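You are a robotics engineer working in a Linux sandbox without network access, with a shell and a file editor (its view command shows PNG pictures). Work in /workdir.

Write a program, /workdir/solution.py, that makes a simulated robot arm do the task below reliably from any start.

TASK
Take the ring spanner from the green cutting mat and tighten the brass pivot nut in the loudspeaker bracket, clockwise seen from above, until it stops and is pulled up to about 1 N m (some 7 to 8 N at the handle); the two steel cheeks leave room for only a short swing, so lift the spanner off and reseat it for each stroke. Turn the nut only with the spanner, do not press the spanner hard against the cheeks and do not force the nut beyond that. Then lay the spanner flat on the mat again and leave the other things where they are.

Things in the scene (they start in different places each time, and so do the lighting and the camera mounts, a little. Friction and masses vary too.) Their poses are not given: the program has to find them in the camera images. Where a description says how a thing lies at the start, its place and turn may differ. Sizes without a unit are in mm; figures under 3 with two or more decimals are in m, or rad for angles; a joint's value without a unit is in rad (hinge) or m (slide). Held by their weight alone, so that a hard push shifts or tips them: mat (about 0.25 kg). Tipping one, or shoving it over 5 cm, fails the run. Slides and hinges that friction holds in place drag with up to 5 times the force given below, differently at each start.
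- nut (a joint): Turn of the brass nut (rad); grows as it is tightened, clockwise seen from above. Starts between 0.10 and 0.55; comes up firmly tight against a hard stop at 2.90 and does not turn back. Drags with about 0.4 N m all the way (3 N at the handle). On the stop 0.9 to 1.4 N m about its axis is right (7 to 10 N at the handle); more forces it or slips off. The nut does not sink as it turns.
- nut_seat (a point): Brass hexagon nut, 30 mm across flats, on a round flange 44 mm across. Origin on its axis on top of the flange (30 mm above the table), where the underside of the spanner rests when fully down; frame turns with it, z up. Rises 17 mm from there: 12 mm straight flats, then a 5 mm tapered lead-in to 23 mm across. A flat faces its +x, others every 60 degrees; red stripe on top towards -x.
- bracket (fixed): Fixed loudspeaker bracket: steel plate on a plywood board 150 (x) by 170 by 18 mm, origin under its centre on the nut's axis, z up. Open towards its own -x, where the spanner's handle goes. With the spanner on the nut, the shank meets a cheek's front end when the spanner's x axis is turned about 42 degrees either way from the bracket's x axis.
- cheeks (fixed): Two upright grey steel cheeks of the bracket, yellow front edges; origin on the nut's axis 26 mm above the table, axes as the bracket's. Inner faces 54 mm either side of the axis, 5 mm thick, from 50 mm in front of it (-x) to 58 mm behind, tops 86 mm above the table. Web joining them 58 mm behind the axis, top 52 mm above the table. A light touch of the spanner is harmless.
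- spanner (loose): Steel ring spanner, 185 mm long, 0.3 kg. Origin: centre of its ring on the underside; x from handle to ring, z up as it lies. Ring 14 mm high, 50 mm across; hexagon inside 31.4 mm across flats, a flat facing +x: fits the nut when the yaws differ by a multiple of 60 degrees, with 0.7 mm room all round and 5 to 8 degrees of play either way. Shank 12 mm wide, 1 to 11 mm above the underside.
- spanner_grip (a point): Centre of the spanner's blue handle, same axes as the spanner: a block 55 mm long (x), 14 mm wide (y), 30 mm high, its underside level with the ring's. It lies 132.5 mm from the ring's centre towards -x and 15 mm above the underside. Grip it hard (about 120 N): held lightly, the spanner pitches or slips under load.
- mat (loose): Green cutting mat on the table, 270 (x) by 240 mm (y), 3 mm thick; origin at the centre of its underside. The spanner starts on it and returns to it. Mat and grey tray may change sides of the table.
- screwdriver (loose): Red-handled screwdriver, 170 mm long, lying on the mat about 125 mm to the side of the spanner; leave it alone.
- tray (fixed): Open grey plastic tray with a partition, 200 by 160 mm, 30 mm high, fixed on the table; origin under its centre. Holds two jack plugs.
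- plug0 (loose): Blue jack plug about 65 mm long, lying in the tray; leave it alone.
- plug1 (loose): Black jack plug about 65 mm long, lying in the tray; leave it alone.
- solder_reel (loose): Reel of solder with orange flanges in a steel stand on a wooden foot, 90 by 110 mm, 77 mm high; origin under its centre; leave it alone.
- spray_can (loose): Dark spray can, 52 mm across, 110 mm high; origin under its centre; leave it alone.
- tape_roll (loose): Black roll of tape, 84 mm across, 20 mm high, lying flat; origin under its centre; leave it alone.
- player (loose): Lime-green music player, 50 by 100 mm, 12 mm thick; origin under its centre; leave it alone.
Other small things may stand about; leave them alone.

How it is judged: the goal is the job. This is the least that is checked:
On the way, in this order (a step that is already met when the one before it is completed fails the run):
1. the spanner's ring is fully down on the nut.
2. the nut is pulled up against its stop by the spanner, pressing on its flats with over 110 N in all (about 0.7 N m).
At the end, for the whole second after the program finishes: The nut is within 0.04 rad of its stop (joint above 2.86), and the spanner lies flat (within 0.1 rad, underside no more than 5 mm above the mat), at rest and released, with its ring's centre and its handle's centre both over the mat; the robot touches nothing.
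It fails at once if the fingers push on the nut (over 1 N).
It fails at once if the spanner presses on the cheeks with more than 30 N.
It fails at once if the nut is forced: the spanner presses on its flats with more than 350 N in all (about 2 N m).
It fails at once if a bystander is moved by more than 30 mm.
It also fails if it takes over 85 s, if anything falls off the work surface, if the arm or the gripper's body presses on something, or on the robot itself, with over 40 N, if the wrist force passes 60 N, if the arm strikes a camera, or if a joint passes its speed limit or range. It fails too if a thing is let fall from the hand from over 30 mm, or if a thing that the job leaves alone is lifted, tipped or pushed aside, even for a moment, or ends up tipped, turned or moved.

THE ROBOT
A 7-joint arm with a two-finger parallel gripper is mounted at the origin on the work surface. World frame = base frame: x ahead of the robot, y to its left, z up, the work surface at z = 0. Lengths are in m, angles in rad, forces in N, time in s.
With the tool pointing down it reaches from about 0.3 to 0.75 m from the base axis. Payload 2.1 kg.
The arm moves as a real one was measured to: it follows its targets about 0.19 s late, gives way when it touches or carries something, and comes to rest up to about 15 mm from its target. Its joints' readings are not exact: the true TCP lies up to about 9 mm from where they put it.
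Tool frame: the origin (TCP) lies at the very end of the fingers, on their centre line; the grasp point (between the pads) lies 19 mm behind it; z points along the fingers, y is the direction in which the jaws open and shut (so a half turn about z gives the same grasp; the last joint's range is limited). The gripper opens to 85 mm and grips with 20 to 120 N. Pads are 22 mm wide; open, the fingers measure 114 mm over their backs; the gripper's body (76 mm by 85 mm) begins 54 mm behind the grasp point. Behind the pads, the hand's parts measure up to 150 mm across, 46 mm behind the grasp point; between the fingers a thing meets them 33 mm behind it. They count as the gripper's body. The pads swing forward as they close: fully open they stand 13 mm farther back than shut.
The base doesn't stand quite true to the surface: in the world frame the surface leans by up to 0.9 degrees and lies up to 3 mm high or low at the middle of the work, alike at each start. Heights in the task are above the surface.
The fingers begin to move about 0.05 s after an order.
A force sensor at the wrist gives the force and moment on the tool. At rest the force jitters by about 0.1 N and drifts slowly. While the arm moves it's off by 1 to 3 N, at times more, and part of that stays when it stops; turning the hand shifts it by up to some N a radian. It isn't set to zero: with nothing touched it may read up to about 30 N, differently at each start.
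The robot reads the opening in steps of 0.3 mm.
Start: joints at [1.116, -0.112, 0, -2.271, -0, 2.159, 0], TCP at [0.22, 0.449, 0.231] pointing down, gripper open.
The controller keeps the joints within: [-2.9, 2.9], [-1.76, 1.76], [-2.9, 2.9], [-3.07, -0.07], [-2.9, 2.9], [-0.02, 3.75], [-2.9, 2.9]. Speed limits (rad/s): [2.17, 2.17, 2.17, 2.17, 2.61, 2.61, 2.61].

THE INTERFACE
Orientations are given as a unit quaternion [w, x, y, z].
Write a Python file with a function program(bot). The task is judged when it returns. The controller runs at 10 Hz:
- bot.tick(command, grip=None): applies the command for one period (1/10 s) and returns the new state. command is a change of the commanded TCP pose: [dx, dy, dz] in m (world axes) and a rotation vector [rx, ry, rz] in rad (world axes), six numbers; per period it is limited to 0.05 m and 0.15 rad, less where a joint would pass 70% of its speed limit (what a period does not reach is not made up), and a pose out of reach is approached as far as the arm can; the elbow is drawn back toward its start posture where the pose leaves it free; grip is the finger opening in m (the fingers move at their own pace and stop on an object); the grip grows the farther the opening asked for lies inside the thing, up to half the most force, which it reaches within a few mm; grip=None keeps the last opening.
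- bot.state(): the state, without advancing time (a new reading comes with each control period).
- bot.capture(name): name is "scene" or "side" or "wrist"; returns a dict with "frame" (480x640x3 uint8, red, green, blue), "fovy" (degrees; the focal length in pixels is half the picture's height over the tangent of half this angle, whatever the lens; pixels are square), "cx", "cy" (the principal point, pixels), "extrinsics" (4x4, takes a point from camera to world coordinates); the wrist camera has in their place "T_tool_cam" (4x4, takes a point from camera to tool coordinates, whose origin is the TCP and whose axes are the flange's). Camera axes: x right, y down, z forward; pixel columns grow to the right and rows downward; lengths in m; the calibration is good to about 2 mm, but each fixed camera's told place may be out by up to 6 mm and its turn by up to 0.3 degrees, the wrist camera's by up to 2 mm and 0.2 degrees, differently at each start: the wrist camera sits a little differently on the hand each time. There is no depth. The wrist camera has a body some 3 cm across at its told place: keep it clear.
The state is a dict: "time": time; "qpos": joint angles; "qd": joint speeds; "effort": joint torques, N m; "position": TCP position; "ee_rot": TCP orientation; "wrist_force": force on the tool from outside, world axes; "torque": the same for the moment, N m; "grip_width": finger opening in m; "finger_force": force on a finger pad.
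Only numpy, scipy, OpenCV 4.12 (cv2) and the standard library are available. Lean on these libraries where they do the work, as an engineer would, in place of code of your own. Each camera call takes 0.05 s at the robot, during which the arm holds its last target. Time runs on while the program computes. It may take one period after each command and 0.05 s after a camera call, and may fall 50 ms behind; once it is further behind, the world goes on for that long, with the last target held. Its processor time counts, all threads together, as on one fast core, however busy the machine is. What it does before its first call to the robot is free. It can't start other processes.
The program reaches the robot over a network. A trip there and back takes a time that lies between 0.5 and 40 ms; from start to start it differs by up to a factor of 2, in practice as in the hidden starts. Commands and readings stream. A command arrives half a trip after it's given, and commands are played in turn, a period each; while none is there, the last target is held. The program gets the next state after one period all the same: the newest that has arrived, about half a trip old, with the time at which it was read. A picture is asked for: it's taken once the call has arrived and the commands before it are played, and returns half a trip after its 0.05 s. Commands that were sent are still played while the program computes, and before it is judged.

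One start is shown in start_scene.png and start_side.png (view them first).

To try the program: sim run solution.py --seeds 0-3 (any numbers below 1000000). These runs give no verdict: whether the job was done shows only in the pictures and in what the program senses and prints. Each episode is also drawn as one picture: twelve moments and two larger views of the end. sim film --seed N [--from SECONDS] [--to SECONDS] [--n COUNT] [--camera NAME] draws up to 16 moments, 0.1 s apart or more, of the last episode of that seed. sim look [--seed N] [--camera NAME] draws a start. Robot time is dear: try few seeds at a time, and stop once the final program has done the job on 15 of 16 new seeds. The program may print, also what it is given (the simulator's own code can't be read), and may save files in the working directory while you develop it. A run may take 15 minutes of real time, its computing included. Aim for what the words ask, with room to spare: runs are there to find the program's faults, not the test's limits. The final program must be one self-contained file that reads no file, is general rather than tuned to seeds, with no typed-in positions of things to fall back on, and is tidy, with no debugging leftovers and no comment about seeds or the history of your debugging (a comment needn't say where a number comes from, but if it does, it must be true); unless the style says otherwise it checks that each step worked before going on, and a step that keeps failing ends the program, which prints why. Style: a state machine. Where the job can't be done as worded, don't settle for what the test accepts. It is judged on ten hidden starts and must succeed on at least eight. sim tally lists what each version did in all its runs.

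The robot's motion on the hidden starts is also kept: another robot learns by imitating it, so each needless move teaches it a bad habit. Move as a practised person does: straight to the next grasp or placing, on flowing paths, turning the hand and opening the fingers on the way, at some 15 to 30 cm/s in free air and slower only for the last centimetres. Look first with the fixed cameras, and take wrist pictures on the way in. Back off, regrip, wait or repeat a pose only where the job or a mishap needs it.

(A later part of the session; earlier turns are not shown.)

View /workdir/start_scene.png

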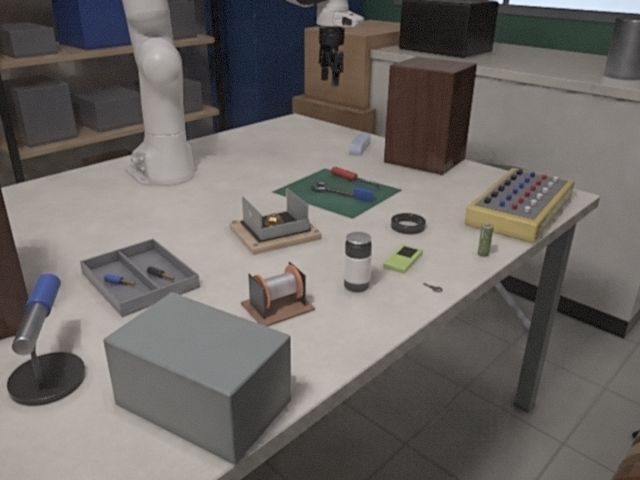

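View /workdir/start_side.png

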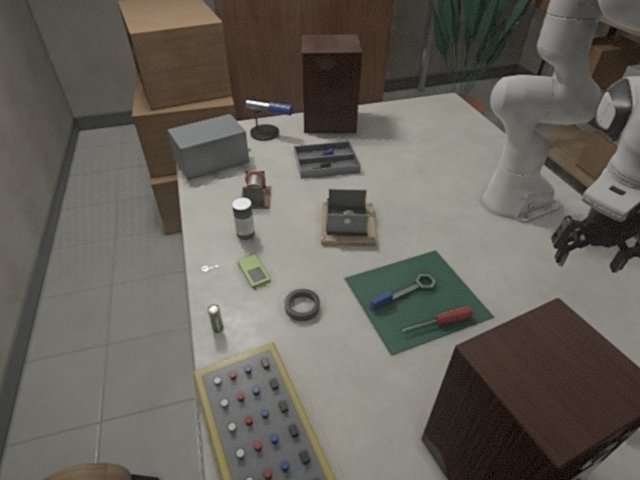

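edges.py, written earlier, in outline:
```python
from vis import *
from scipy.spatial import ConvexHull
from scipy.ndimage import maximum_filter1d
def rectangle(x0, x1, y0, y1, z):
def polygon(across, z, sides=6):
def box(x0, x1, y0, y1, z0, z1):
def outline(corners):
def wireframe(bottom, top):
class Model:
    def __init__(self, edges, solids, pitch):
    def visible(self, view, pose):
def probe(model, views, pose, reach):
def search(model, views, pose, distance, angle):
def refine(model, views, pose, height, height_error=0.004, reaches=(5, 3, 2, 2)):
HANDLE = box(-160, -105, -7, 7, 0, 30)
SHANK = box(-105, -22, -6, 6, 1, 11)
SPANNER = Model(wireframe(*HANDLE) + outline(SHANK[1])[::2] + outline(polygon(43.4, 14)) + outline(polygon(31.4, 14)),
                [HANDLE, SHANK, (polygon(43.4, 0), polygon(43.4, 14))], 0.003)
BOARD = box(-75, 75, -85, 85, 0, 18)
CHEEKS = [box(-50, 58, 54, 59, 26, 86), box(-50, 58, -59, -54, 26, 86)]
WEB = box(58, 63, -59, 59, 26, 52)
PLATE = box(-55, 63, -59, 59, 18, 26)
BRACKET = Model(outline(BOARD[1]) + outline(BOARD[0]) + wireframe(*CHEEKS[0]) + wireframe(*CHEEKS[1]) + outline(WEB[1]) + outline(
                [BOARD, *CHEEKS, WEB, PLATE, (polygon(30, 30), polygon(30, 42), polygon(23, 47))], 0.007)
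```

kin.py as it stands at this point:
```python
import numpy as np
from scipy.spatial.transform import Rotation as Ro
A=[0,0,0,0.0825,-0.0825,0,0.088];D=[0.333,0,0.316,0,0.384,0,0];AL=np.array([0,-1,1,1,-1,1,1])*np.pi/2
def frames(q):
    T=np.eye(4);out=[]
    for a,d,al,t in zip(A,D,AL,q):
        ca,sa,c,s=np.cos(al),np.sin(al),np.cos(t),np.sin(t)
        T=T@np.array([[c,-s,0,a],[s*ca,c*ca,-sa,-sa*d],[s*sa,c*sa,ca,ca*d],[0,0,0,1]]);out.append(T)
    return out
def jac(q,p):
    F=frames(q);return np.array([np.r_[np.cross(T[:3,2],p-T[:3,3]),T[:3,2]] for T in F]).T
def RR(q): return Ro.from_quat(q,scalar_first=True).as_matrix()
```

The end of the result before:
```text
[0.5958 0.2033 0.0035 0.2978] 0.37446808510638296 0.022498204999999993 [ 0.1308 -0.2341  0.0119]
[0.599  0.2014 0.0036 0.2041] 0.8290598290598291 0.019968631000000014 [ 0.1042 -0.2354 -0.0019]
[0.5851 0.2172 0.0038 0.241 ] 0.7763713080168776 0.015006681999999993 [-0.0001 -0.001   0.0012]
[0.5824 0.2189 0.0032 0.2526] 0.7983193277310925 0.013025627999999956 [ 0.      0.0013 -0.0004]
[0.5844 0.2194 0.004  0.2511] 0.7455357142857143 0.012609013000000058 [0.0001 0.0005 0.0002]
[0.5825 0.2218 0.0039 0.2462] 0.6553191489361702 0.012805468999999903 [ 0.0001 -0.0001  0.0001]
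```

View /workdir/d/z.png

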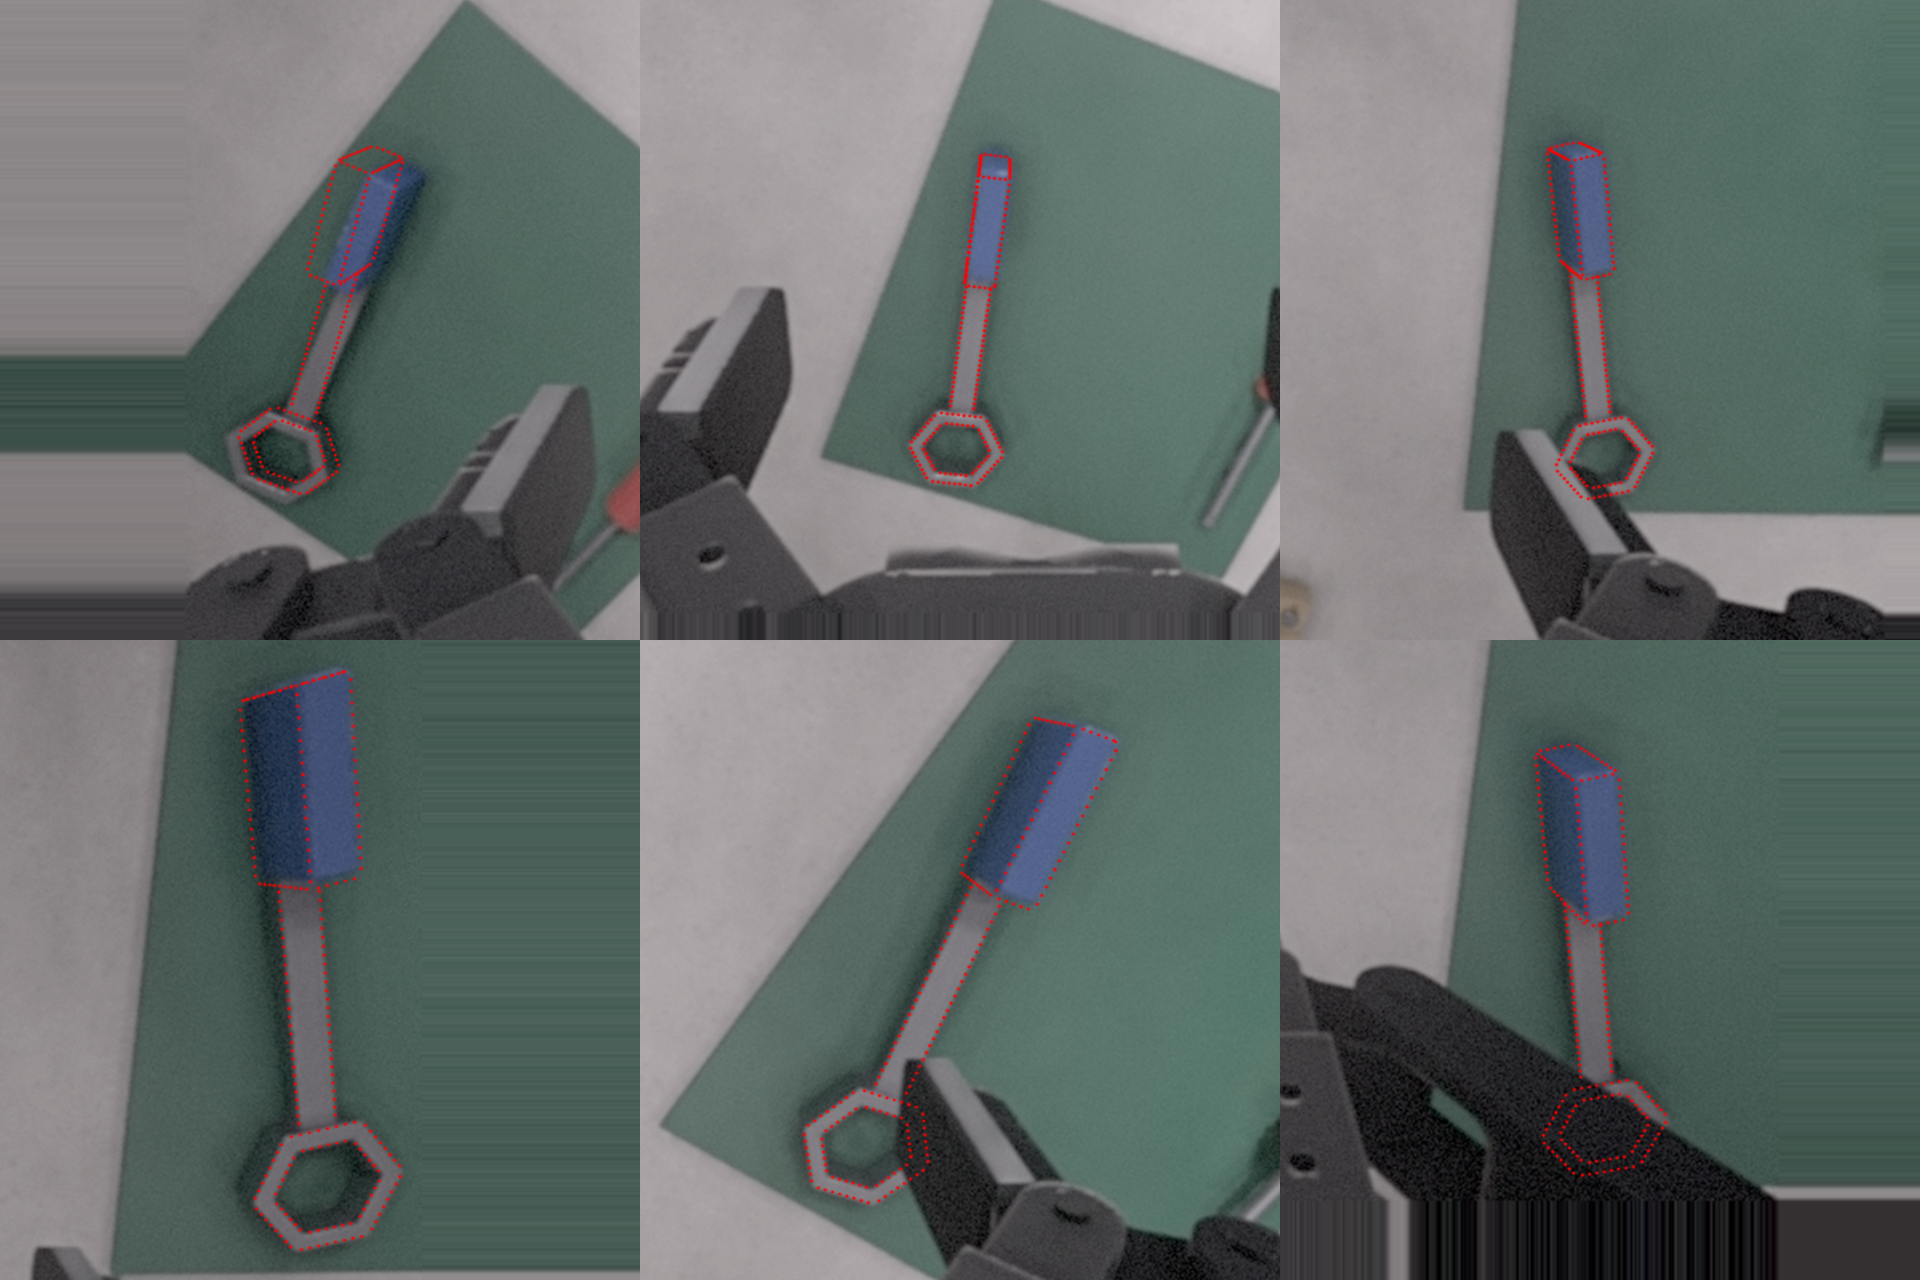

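```bash
cd /workdir; cat > arm.py <<'E'
from edges import *
from scipy.interpolate import CubicHermiteSpline

PERIOD = 0.1
DOWN = np.diag([1.0, -1.0, -1.0])
# Modified Denavit-Hartenberg table of the arm: a, d, alpha.
LINKS = [(0, 0.333, 0), (0, 0, -np.pi / 2), (0, 0.316, np.pi / 2), (0.0825, 0, np.pi / 2),
         (-0.0825, 0.384, -np.pi / 2), (0, 0, np.pi / 2), (0.088, 0, np.pi / 2)]
TOOL_LENGTH = 0.1734
JOINT_SPRINGS = np.diag([40.0, 30, 50, 25, 35, 25, 10])
FLANGE_SPRINGS = np.diag([450.0, 450, 450, 15, 15, 15])
JOINT_FRICTION = np.array([0.68, 0.93, 0.7, 0.9, 0.83, 0.6, 0.4])

def jacobian(joints, point):
    rot, origin, columns = np.eye(3), np.zeros(3), []
    for (a, d, alpha), angle in zip(LINKS, joints):
        rot = rot @ np.array([[1, 0, 0], [0, np.cos(alpha), -np.sin(alpha)], [0, np.sin(alpha), np.cos(alpha)]])
        origin = origin + rot @ [a, 0, d]
        rot = rot @ rot_z(angle)
        columns.append(np.r_[np.cross(rot[:, 2], point - origin), rot[:, 2]])
    return np.array(columns).T

def difference(a, b):
    return np.r_[a[0] - b[0], Rotation.from_matrix(a[1] @ b[1].T).as_rotvec()]

def displaced(pose, twist):
    return pose[0] + twist[:3], Rotation.from_rotvec(twist[3:]).as_matrix() @ pose[1]

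class Arm:
    def __init__(self, bot):
        self.bot = bot
        self.read(bot.state())
        self.target = np.r_[self.tcp, np.arctan2(self.rot[1, 0], self.rot[0, 0])]
        self.velocity = np.zeros(4)
        self.commanded = self.wanted = self.expected = (self.tcp, self.rot)
        self.sliding = np.zeros(7)
        self.trim = np.zeros(6)
        self.correction = np.zeros(6)

    def read(self, state):
        self.state = state
        self.tcp = np.array(state["position"])
        self.rot = Rotation.from_quat(state["ee_rot"], scalar_first=True).as_matrix()

    def step(self, target, grip=None, free=True):
        wanted = (target[:3], rot_z(target[3]) @ DOWN)
        motion = difference(wanted, self.wanted)
        error = difference(self.expected, (self.tcp, self.rot)) if free else np.zeros(6)
        at_tcp = jacobian(self.state["qpos"], self.tcp)
        at_flange = jacobian(self.state["qpos"], self.tcp - TOOL_LENGTH * self.rot[:, 2])
        stiffness = JOINT_SPRINGS + at_flange.T @ FLANGE_SPRINGS @ at_flange
        self.sliding = np.clip(self.sliding + np.linalg.pinv(at_tcp) @ (motion + 0.5 * error) / 0.004, -1, 1)
        haste = np.linalg.norm(difference(self.wanted, self.expected) * [1, 1, 1, 0.15, 0.15, 0.15]) / 0.008
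        self.trim += 0.15 * error / (1 + haste ** 2)
        friction = at_tcp @ np.linalg.solve(stiffness, 0.8 * JOINT_FRICTION * self.sliding)
        command = displaced(wanted, friction + self.trim + 0.6 * error)
        self.read(self.bot.tick(difference(command, self.commanded), grip))
        self.expected = displaced(self.expected, 0.46 * difference(displaced(self.wanted, 0.15 * motion), self.expected))
        self.commanded, self.wanted = command, wanted
        self.velocity, self.target = (target - self.target) / PERIOD, np.array(target)

    def path(self, goal, speed, end_velocity=(0, 0, 0, 0), turn_rate=1.1):
        span = goal - self.target
        duration = max(np.linalg.norm(span[:3]) / speed, abs(span[3]) / turn_rate, 0.3)
        n = int(np.ceil(duration / PERIOD))
        curve = CubicHermiteSpline([0, n * PERIOD], [self.target, goal], [self.velocity, end_velocity])
        return curve(PERIOD * np.arange(1, n + 1))

    def glide(self, goal, speed, end_velocity=(0, 0, 0, 0), grip=None, turn_rate=0.85):
        for target in self.path(np.array(goal), speed, end_velocity, turn_rate):
            self.step(target, grip)

    def hold(self, n, grip=None):
        for _ in range(n): self.step(self.target, grip)

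    def look(self, blind=None):
        tool = np.eye(4)
        tool[:3, :3], tool[:3, 3] = self.rot, self.tcp
        shot = self.bot.capture("wrist")
        self.read(self.bot.state())
        self.expected = displaced(self.expected, 0.3 * difference(self.wanted, self.expected))
        return View(shot, tool @ shot["T_tool_cam"], blind)
E
cat > rec.py <<'E'
import pickle,time,os,numpy as np
class Rec:
    def __init__(s,bot): s.b=bot;s.log=[];s.pics=[];s.arm=None;s.tag=''
    def state(s): return s.b.state()
    def tick(s,c,grip=None):
        o=s.b.tick(c,grip);a=s.arm
        s.log.append(dict(o,cmd=np.array(c),grip=grip,tag=s.tag,exp=a.expected if a else None,wanted=a.wanted if a else None));return o
    def capture(s,n):
        a=s.b.state();c=s.b.capture(n);s.pics.append((n,a,c,s.b.state(),len(s.log),s.tag));return c
    def save(s,name=None):
        name=name or 'r%d_%d'%(time.time()%1e6,np.random.default_rng().integers(1000))
        pickle.dump((s.log,s.pics),open(f'/workdir/d/{name}.pkl','wb'));print('saved',name)
E
cat > ex2.py <<'E'
import sys;sys.path.insert(0,'/workdir')
from arm import *
from rec import Rec
np.set_printoptions(precision=4,suppress=True,linewidth=200)
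def program(bot):
    bot=Rec(bot)
    try: run(bot)
    finally: bot.save('ex2')
def run(bot):
    V=[View(s,np.array(s['extrinsics'])) for s in map(bot.capture,('side','scene'))]
    m=find_mat(V);s=find_spanner(V,m);b=find_board(V)
    a=bot.arm=Arm(bot)
    def at(s,z): return np.r_[s[:3]-.125*heading(s[3])+[0,0,z],wrap(s[3])]
    a.glide(at(s,.13),.2,(0,0,-.08,0),grip=.045)
    for z in (.08,.045,.007):
        v=a.look();s=search(SPANNER,[v],s,.018,.14) if z==.08 else s
        s,q=refine(SPANNER,[v],search(SPANNER,[v],s,.005,.04),.003);print(s,q)
        a.glide(at(s,z),.08 if z>.01 else .05,(0,0,-.07*(z>.01),0))
    a.hold(3);a.look();a.hold(8,0.0);a.look();print(a.state)
    a.glide(at(s,.06),.1);a.hold(4);a.look()
    def rel(x,y,z,yaw): return np.r_[b[:3]+rot_z(b[3])@[x,y,z],b[3]+yaw]
    a.glide(at(s,.14),.1)
    for p in [(-.12,.16,.18,0.3),(-.07,.09,.16,0),(-.03,.06,.14,0),(-.03,0,.16,0),(-.07,0,.22,0),(-.125,0,.15,0),(-.125,0,.1,0),(-.125*np.cos(.5),-.125*np.sin(.5),.1,.5),(-.125*np.cos(.4),.125*np.sin(.4),.1,-.4)]:
        a.glide(rel(*p),.15,turn_rate=.6);a.hold(5);a.look()
E
sim run ex2.py --seeds 4; cat > v8.py <<'E'
import numpy as np,pickle,cv2,sys
from arm import *
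from kin import RR
np.set_printoptions(precision=2,suppress=True,linewidth=200)
log,pics=pickle.load(open('d/ex2.pkl','rb'))
for i in range(0,len(log)-1,2):
    s=log[i];e=difference(log[i+1]['exp'],(s['position'],RR(s['ee_rot'])))*1e3
    print(i,'%.2f'%s['time'],np.round(s['position']*1e3),np.round(e,1),s['wrist_force'],s['torque'],'%.1f %.1f'%(s['grip_width']*1e3,s['finger_force']))
ims=[p[2]['frame'][:,:,::-1] for p in pics[2:]];print(len(ims))
cv2.imwrite('d/w.png',np.vstack([np.hstack(ims[3*r:3*r+3]) for r in range(5)]))
E
python3 v8.py
```

View /workdir/d/w.png

```text
seed 4: ran (20.57 s, 0.22 s of it while the program computed)
  peaks (forces smoothed over 0.04 s; joint_speed as a share of its limit): {'wrist_N': 5.93, 'joint_speed': 0.38}
  printed:
    board score 0.6825132
    [0.5877 0.2242 0.0055 0.2494] 0.7668161434977578
    [0.5862 0.2236 0.0055 0.2461] 0.6804123711340206
    [0.5853 0.2242 0.0063 0.2455] 0.7025316455696202
    {'time': 5.5667, 'qpos': array([ 0.4975,  0.323 , -0.0932, -2.3828,  0.0644,  2.703 ,  0.1045]), 'qd': array([-0.0393, -0.0003,  0.036 , -0.0001,  0.0019,  0.0003, -0.0024]), 'effort': array([ -0.7277, -35.2238,   0.1297,  15.4874,  -0.1003,   3.0847,   0.4038]), 'position': array([0.4644, 0.1938, 0.0133]), 'ee_rot': array([0.0012, 0.9924, 0.1229, 0.    ]), 'wrist_force': array([-7.162 ,  2.5132, -0.1318]), 'torque': array([ 0.023 ,  0.4669, -0.0336]), 'finger_force': 60.41961908340454, 'grip_width': 0.01292}
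    saved ex2
seed 4 drawn, picture: /workdir/pics/film_10_4.png
1 run
0 0.43 [220. 449. 231.] [ 0.1 -0.2 -0.   0.1 -0.  -0.5] [-6.41 -0.47 -1.85] [ 0.01  0.2  -0.08] 81.1 0.0
2 0.63 [222. 446. 228.] [ 2.3 -2.3  1.4  3.  -1.9 -7.8] [-7.04 -0.07 -1.52] [ 0.08  0.26 -0.06] 53.0 0.0
4 0.83 [240. 430. 223.] [-0.1 -3.6  3.3  3.9 -3.8 -5. ] [-6.51  0.47 -1.75] [ 0.11  0.26 -0.07] 44.9 0.0
6 1.03 [271. 399. 217.] [-5.  -0.7  2.4  4.2 -2.6 -0.6] [-6.29  0.9  -1.88] [ 0.07  0.2  -0.07] 44.9 0.0
8 1.23 [305. 360. 209.] [-5.1  1.8  1.2  1.9 -2.2  0.9] [-6.37  0.02 -1.7 ] [ 0.05  0.22 -0.07] 44.9 0.0
10 1.43 [340. 318. 198.] [-3.2  3.4  1.  -0.9 -1.2  1.8] [-5.36  1.75 -2.18] [ 0.07  0.22 -0.07] 44.9 0.0
12 1.63 [375. 275. 188.] [-1.5  5.6 -1.7 -6.6  1.4  4.1] [-7.42  0.88 -1.26] [ 0.01  0.25 -0.08] 44.9 0.0
14 1.83 [407. 237. 171.] [-0.2  7.   1.2 -2.5  3.4  3.8] [-5.74  1.82 -2.07] [ 0.03  0.24 -0.09] 44.9 0.0
16 2.03 [433. 209. 155.] [-0.6  6.8  1.6  5.8  1.9  2.7] [-6.34  1.7  -1.6 ] [ 0.04  0.21 -0.08] 44.9 0.0
18 2.30 [451. 194. 136.] [-2.1  4.6  2.5  1.3 -1.8 11.7] [-6.62  2.34 -2.28] [ 0.06  0.21 -0.09] 44.9 0.0
20 2.50 [455. 192. 124.] [ 0.6  1.6  0.9  4.3 -0.1  3. ] [-6.49  2.31 -1.91] [ 0.12  0.25 -0.08] 44.9 0.0
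22 2.70 [458. 191. 112.] [ 2.1  1.2 -0.1  1.8  1.   0.8] [-6.79  2.25 -2.11] [ 0.11  0.27 -0.08] 44.9 0.0
24 2.90 [463. 190.  99.] [ 1.8  2.6 -3.7  2.   0.3  3. ] [-6.5   2.71 -1.27] [ 0.09  0.24 -0.08] 44.9 0.0
26 3.17 [466. 193.  82.] [ 0.6  0.3  2.   3.9 -1.1 -0.1] [-6.3   2.51 -1.38] [ 0.14  0.23 -0.08] 44.9 0.0
28 3.37 [466. 194.  72.] [-0.3 -0.8 -0.8  1.4  0.3 -0.2] [-6.    3.14 -1.29] [ 0.13  0.24 -0.08] 44.9 0.0
30 3.63 [464. 192.  53.] [ 1.   1.2  2.6  1.9 -1.   0.7] [-6.66  2.67 -2.56] [ 0.1   0.28 -0.08] 44.9 0.0
32 3.83 [464. 192.  42.] [ 1.1  0.7  0.9  2.3 -0.6  0.3] [-6.72  2.66 -1.65] [ 0.12  0.26 -0.09] 44.9 0.0
34 4.03 [463. 193.  32.] [ 1.  -0.1 -0.7  0.7  0.7 -0. ] [-6.78  2.46 -2.35] [ 0.12  0.25 -0.08] 44.9 0.0
36 4.23 [463. 193.  20.] [ 1.6  1.   1.3  2.1 -0.9  0.2] [-6.42  2.31 -2.24] [ 0.11  0.27 -0.08] 44.9 0.0
38 4.43 [463. 193.  13.] [ 0.8  0.7  2.5  2.  -1.9  0.4] [-6.56  2.34 -2.08] [ 0.12  0.24 -0.08] 44.9 0.0
40 4.63 [464. 194.  13.] [-0.1 -0.4  0.7 -0.7 -1.8  0.3] [-6.42  2.75 -1.73] [ 0.12  0.25 -0.07] 44.9 0.0
42 4.90 [464. 194.  13.] [-0.3 -0.5  0.3 -2.1 -2.1  1.2] [-6.6   2.33 -2.25] [ 0.1   0.26 -0.08] 25.5 0.0
44 5.10 [464. 194.  13.] [-0.1 -0.5 -0.  -1.8 -1.9  0.2] [-6.92  3.03 -0.72] [ 0.21  0.21 -0.09] 12.9 60.4
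46 5.30 [464. 194.  13.] [-0.2 -0.1 -0.1  1.5 -0.4 -3.9] [-7.21  3.45 -1.54] [ 0.29  0.43 -0.07] 12.9 60.2
48 5.50 [464. 194.  13.] [-0.3 -0.1 -0.   2.7  0.5 -1.2] [-7.16  2.54 -0.39] [ 0.11  0.48 -0.04] 12.9 60.4
50 5.77 [464. 194.  13.] [-0.4 -0.1  2.5  0.1 -0.4  0.6] [-6.47  2.99 -3.9 ] [ 0.17  0.24 -0.06] 12.9 59.9
52 5.97 [463. 193.  18.] [ 1.4  0.9 12.6  6.4 -7.4 -1.7] [-6.68  2.12 -7.22] [ 0.07  0.4  -0.08] 12.9 59.6
54 6.17 [463. 194.  43.] [ 0.6 -0.7  8.2  5.5 -7.6 -2. ] [-6.86  2.89 -6.2 ] [ 0.1   0.37 -0.07] 12.9 59.6
56 6.37 [466. 195.  67.] [-2.1 -1.3 -5.3 -2.3  2.7 -0.5] [-6.91  2.78 -3.76] [ 0.1   0.33 -0.07] 12.9 59.7
58 6.57 [461. 191.  65.] [ 2.6  2.4  0.1  1.4 -4.1  0. ] [-6.85  2.67 -5.22] [ 0.03  0.42 -0.08] 12.9 59.7
60 6.83 [458. 191.  58.] [  6.    2.6   9.4   6.7 -11.4  -0.7] [-7.37  2.3  -5.89] [ 0.04  0.46 -0.08] 12.9 59.6
62 7.03 [465. 195.  70.] [-0.9 -1.7 10.2  2.3 -3.7 -1.6] [-6.47  2.88 -6.07] [ 0.11  0.34 -0.08] 12.9 59.6
64 7.22 [468. 196.  96.] [-3.6 -1.9  5.5  0.6 -4.1 -1. ] [-6.59  2.34 -5.62] [ 0.1   0.3  -0.08] 12.9 59.6
66 7.42 [465. 194. 123.] [-0.6 -0.4  0.9 -0.9 -3.5 -0.5] [-6.76  2.68 -4.92] [ 0.06  0.37 -0.08] 12.9 59.6
68 7.62 [462. 194. 140.] [ 1.9 -0.5 -0.9 -3.1 -0.1 -1. ] [-6.68  2.81 -4.52] [ 0.07  0.39 -0.07] 12.9 59.6
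70 7.83 [466. 193. 145.] [ 5.8 -0.   2.7 -1.8 -1.9 -3.5] [-7.34  2.41 -5.74] [ 0.08  0.52 -0.07] 12.9 59.6
72 8.03 [488. 188. 154.] [ 6.6  1.3  1.4 -1.   1.4 -3.7] [-7.73  2.99 -4.97] [ 0.08  0.49 -0.06] 12.9 59.6
74 8.22 [524. 182. 164.] [ 4.5  3.  -1.8  1.3  6.3 -1.7] [-6.48  2.7  -4.8 ] [ 0.08  0.42 -0.08] 12.9 59.6
76 8.43 [565. 176. 170.] [ 3.8  3.5 -0.8  0.4  4.   0.9] [-7.91  2.99 -5.36] [ 0.09  0.39 -0.07] 12.9 59.7
78 8.62 [605. 171. 172.] [2.5 3.2 1.8 0.9 1.4 1.5] [-6.37  2.63 -5.68] [ 0.1   0.32 -0.08] 12.9 59.7
80 8.82 [636. 168. 175.] [-0.4  2.7  2.8  1.8  0.9  2.4] [-5.41  3.56 -5.31] [ 0.1   0.26 -0.08] 12.9 59.7
82 9.03 [650. 166. 175.] [-2.9  2.5  4.   3.4  0.6  2.1] [-5.84  3.5  -5.55] [ 0.1   0.25 -0.08] 12.9 59.7
84 9.22 [651. 168. 175.] [ 0.2  0.6  4.5  3.2 -1.2 -0.6] [-6.05  2.98 -4.93] [ 0.13  0.38 -0.07] 12.9 59.7
86 9.48 [650. 169. 175.] [ 1.8 -1.5  4.5  1.2 -1.7 -3.1] [-6.45  3.58 -5.35] [ 0.19  0.39 -0.06] 12.9 59.7
88 9.68 [654. 160. 177.] [  2.4  -5.2  -0.2   0.6   0.6 -12.1] [-6.76  4.88 -4.32] [ 0.37  0.41 -0.04] 12.9 59.6
90 9.88 [664. 125. 171.] [ 2.4 -0.7 -2.1  0.5 -3.3 -4.7] [-7.35  3.62 -4.12] [ 0.22  0.36 -0.07] 12.9 59.7
92 10.08 [674.  86. 159.] [ 0.1 12.9  4.2  0.7 -6.8 13.9] [-6.07  2.07 -6.28] [-0.14  0.28 -0.11] 12.9 59.7
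94 10.28 [677.  83. 155.] [-0.3  6.9  5.6 -0.1 -5.6  7.2] [-6.15  3.11 -5.68] [ 0.07  0.44 -0.07] 12.9 59.7
96 10.48 [679.  96. 159.] [-0.7 -9.5  1.4 -4.9  1.2 -7.3] [-5.76  5.28 -5.29] [ 0.37  0.34 -0.05] 12.9 59.6
98 10.74 [680.  89. 159.] [ 1.3 -7.  -0.9 -3.5  1.8  0.7] [-6.45  4.74 -5.42] [ 0.38  0.45 -0.06] 12.9 59.6
100 10.94 [689.  62. 153.] [ 5.8  1.2 -4.2 -0.9 -0.6  7.1] [-5.56  4.38 -4.65] [ 0.18  0.4  -0.07] 12.9 59.6
102 11.14 [703.  39. 140.] [ 0.3 11.5  2.9 -0.2 -1.6  8.8] [-4.69  2.39 -5.64] [-0.08  0.26 -0.07] 12.9 59.6
104 11.34 [707.  47. 135.] [-1.4 -0.5  6.  -7.4 -2.2 -1.3] [-6.46  4.29 -6.11] [ 0.2   0.37 -0.05] 12.9 59.6
106 11.60 [708.  54. 140.] [-0.9 -8.6 -0.  -3.2  0.9 -5.9] [-5.88  4.6  -5.6 ] [ 0.24  0.37 -0.06] 12.9 59.6
108 11.80 [707.  39. 143.] [-4.  -5.8  1.3  2.   1.5  1.7] [-4.92  5.39 -5.57] [ 0.38  0.32 -0.05] 12.9 59.6
110 12.00 [700.   4. 150.] [-5.2  4.4  3.5  0.3 -1.1  6.5] [-5.05  2.76 -5.28] [ 0.08  0.35 -0.07] 12.9 59.6
112 12.20 [692. -18. 161.] [-1.9 12.  -2.7 -2.2  2.5 10. ] [-5.85  2.34 -4.77] [-0.11  0.4  -0.08] 12.9 59.6
114 12.40 [688.  -8. 162.] [ 0.8 -2.5 -2.9 -6.2 -0.3 -1.9] [-4.95  3.88 -5.16] [ 0.25  0.27 -0.05] 12.9 59.6
116 12.66 [686.  -4. 159.] [ 2.4 -7.3  1.   2.1 -6.  -5.6] [-5.58  4.76 -5.46] [ 0.24  0.33 -0.06] 12.9 59.6
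118 12.86 [686. -10. 164.] [-5.6  1.5  8.9  3.1 -1.4  2.6] [-4.9   3.83 -6.9 ] [ 0.09  0.23 -0.08] 12.9 59.6
120 13.06 [673.  -7. 195.] [-9.6  3.6  4.7  1.6 -1.9  1.1] [-5.84  3.44 -5.71] [ 0.12  0.33 -0.07] 12.9 59.6
122 13.26 [656.   3. 228.] [ -1.9  -3.7 -13.8  -1.6   8.3  -1.9] [-6.05  5.47 -3.25] [ 0.3   0.37 -0.05] 12.9 59.7
124 13.46 [647.   3. 224.] [ 4.5 -2.9 -5.7  0.4 -1.  -1.5] [-6.    4.43 -4.89] [ 0.22  0.42 -0.07] 12.9 59.6
126 13.72 [648.  -1. 209.] [ 2.1  2.  10.2  1.9 -9.9  4.9] [-5.56  3.95 -6.05] [ 0.16  0.3  -0.07] 12.9 59.6
128 13.92 [649.   1. 210.] [-6.9  2.3 -1.5  0.3 -0.   1.6] [-4.68  3.78 -4.02] [ 0.15  0.17 -0.07] 12.9 59.7
130 14.12 [632.  10. 187.] [-9.9 -0.7 -4.3 -2.6  2.4 -1.3] [-4.24  5.02 -4.78] [ 0.21  0.25 -0.06] 12.9 59.7
132 14.32 [605.  18. 148.] [  1.5  -2.8  12.7   0.8 -14.1  -1.1] [-6.89  4.81 -8.  ] [ 0.27  0.51 -0.06] 12.9 59.6
134 14.52 [597.  18. 143.] [  3.8  -1.6  10.3   1.1 -12.6  -1.9] [-5.49  3.91 -5.5 ] [ 0.24  0.31 -0.07] 12.9 59.6
136 14.72 [601.  18. 157.] [-2.7 -0.9 -5.9 -0.2  9.5 -1.3] [-5.49  4.46 -4.83] [ 0.21  0.32 -0.06] 12.9 59.6
138 14.97 [599.  17. 154.] [-1.   0.1 -9.1  0.   3.8  0.1] [-5.63  4.21 -3.89] [ 0.21  0.35 -0.06] 12.9 59.6
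140 15.18 [596.  17. 126.] [ 2.1  0.7 -3.9  1.4 -0.2  0.4] [-5.6   4.34 -6.12] [ 0.2   0.36 -0.06] 12.9 59.6
142 15.38 [595.  17.  95.] [ 3.3  0.5 11.   2.1 -7.7 -0.2] [-5.3   3.96 -7.03] [ 0.21  0.32 -0.06] 12.9 59.6
144 15.57 [599.  17.  97.] [-0.6  0.2  5.3  0.8 -1.7 -0.2] [-5.66  4.19 -5.75] [ 0.22  0.32 -0.07] 12.9 59.6
146 15.84 [602.  17. 107.] [-3.9  0.  -7.  -0.5  7.7  1.5] [-6.35  4.3  -4.76] [ 0.21  0.38 -0.07] 12.9 59.6
148 16.04 [597.  15. 103.] [ 0.9 -2.6 -3.  -0.9 -2.7 11.1] [-6.4   4.32 -5.87] [ 0.27  0.4  -0.08] 12.9 59.6
150 16.24 [594.   1.  99.] [ 2.9 -2.1  0.8 -1.7 -4.7  9.6] [-6.86  4.63 -5.26] [ 0.24  0.4  -0.07] 12.9 59.5
152 16.44 [595. -22. 100.] [ 0.7  3.2  0.3 -1.5  0.6  4.3] [-6.32  3.1  -5.29] [ 0.07  0.36 -0.07] 12.9 59.6
154 16.64 [594. -39. 100.] [ 0.5  4.8  0.3 -2.1  0.7 -1.3] [-5.86  1.36 -5.47] [-0.01  0.4  -0.07] 12.9 59.6
156 16.84 [594. -43. 100.] [ 0.4  2.   0.3 -1.3  0.6  3. ] [-7.05  2.43 -5.45] [-0.    0.41 -0.08] 12.9 59.6
158 17.04 [594. -41. 100.] [ 0.1 -2.5  0.3  0.1  0.6 12.2] [-6.76  3.19 -5.15] [ 0.1   0.39 -0.07] 12.9 59.6
160 17.31 [594. -42. 100.] [-0.  -1.8  0.2  0.3  0.8 -5.6] [-7.03  2.67 -5.34] [ 0.06  0.41 -0.05] 12.9 59.6
162 17.51 [595. -43. 100.] [  0.3   1.9  -0.5   0.4   1.5 -13.1] [-6.66  2.8  -5.07] [ 0.03  0.4  -0.07] 12.9 59.6
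164 17.71 [596. -36. 102.] [ 1.5  5.  -1.7  0.4  1.7 -7.9] [-6.3   2.42 -5.36] [-0.01  0.42 -0.06] 12.9 59.7
166 17.91 [600. -16. 102.] [ 1.5  0.1 -2.4  0.   2.5 -8.3] [-6.64  4.58 -5.58] [ 0.13  0.39 -0.06] 12.9 59.7
168 18.11 [606.   7. 102.] [ 1.5 -2.9 -1.7 -0.3  2.1 -8.2] [-5.03  4.28 -5.15] [ 0.22  0.37 -0.06] 12.9 59.7
170 18.31 [611.  24. 101.] [ 1.4 -0.2 -1.3  0.7  1.5 -3.8] [-5.95  3.55 -6.53] [ 0.21  0.34 -0.06] 12.9 59.7
172 18.51 [616.  41. 102.] [ 1.1 -0.2 -1.7  1.   2.  -0.8] [-4.49  4.47 -5.15] [ 0.26  0.31 -0.07] 12.9 59.7
174 18.71 [620.  56. 102.] [ 0.8 -2.7 -1.6  1.3  2.   0.8] [-4.32  5.35 -5.44] [ 0.37  0.29 -0.06] 12.9 59.7
176 18.91 [621.  60. 101.] [ 0.5 -1.4 -0.9  1.7  1.4 -3.4] [-4.45  5.02 -5.22] [ 0.35  0.3  -0.06] 12.9 59.7
178 19.11 [622.  58. 101.] [  0.3   2.4  -0.8   2.    1.  -12. ] [-4.51  4.66 -5.65] [ 0.28  0.29 -0.05] 12.9 59.7
15
```

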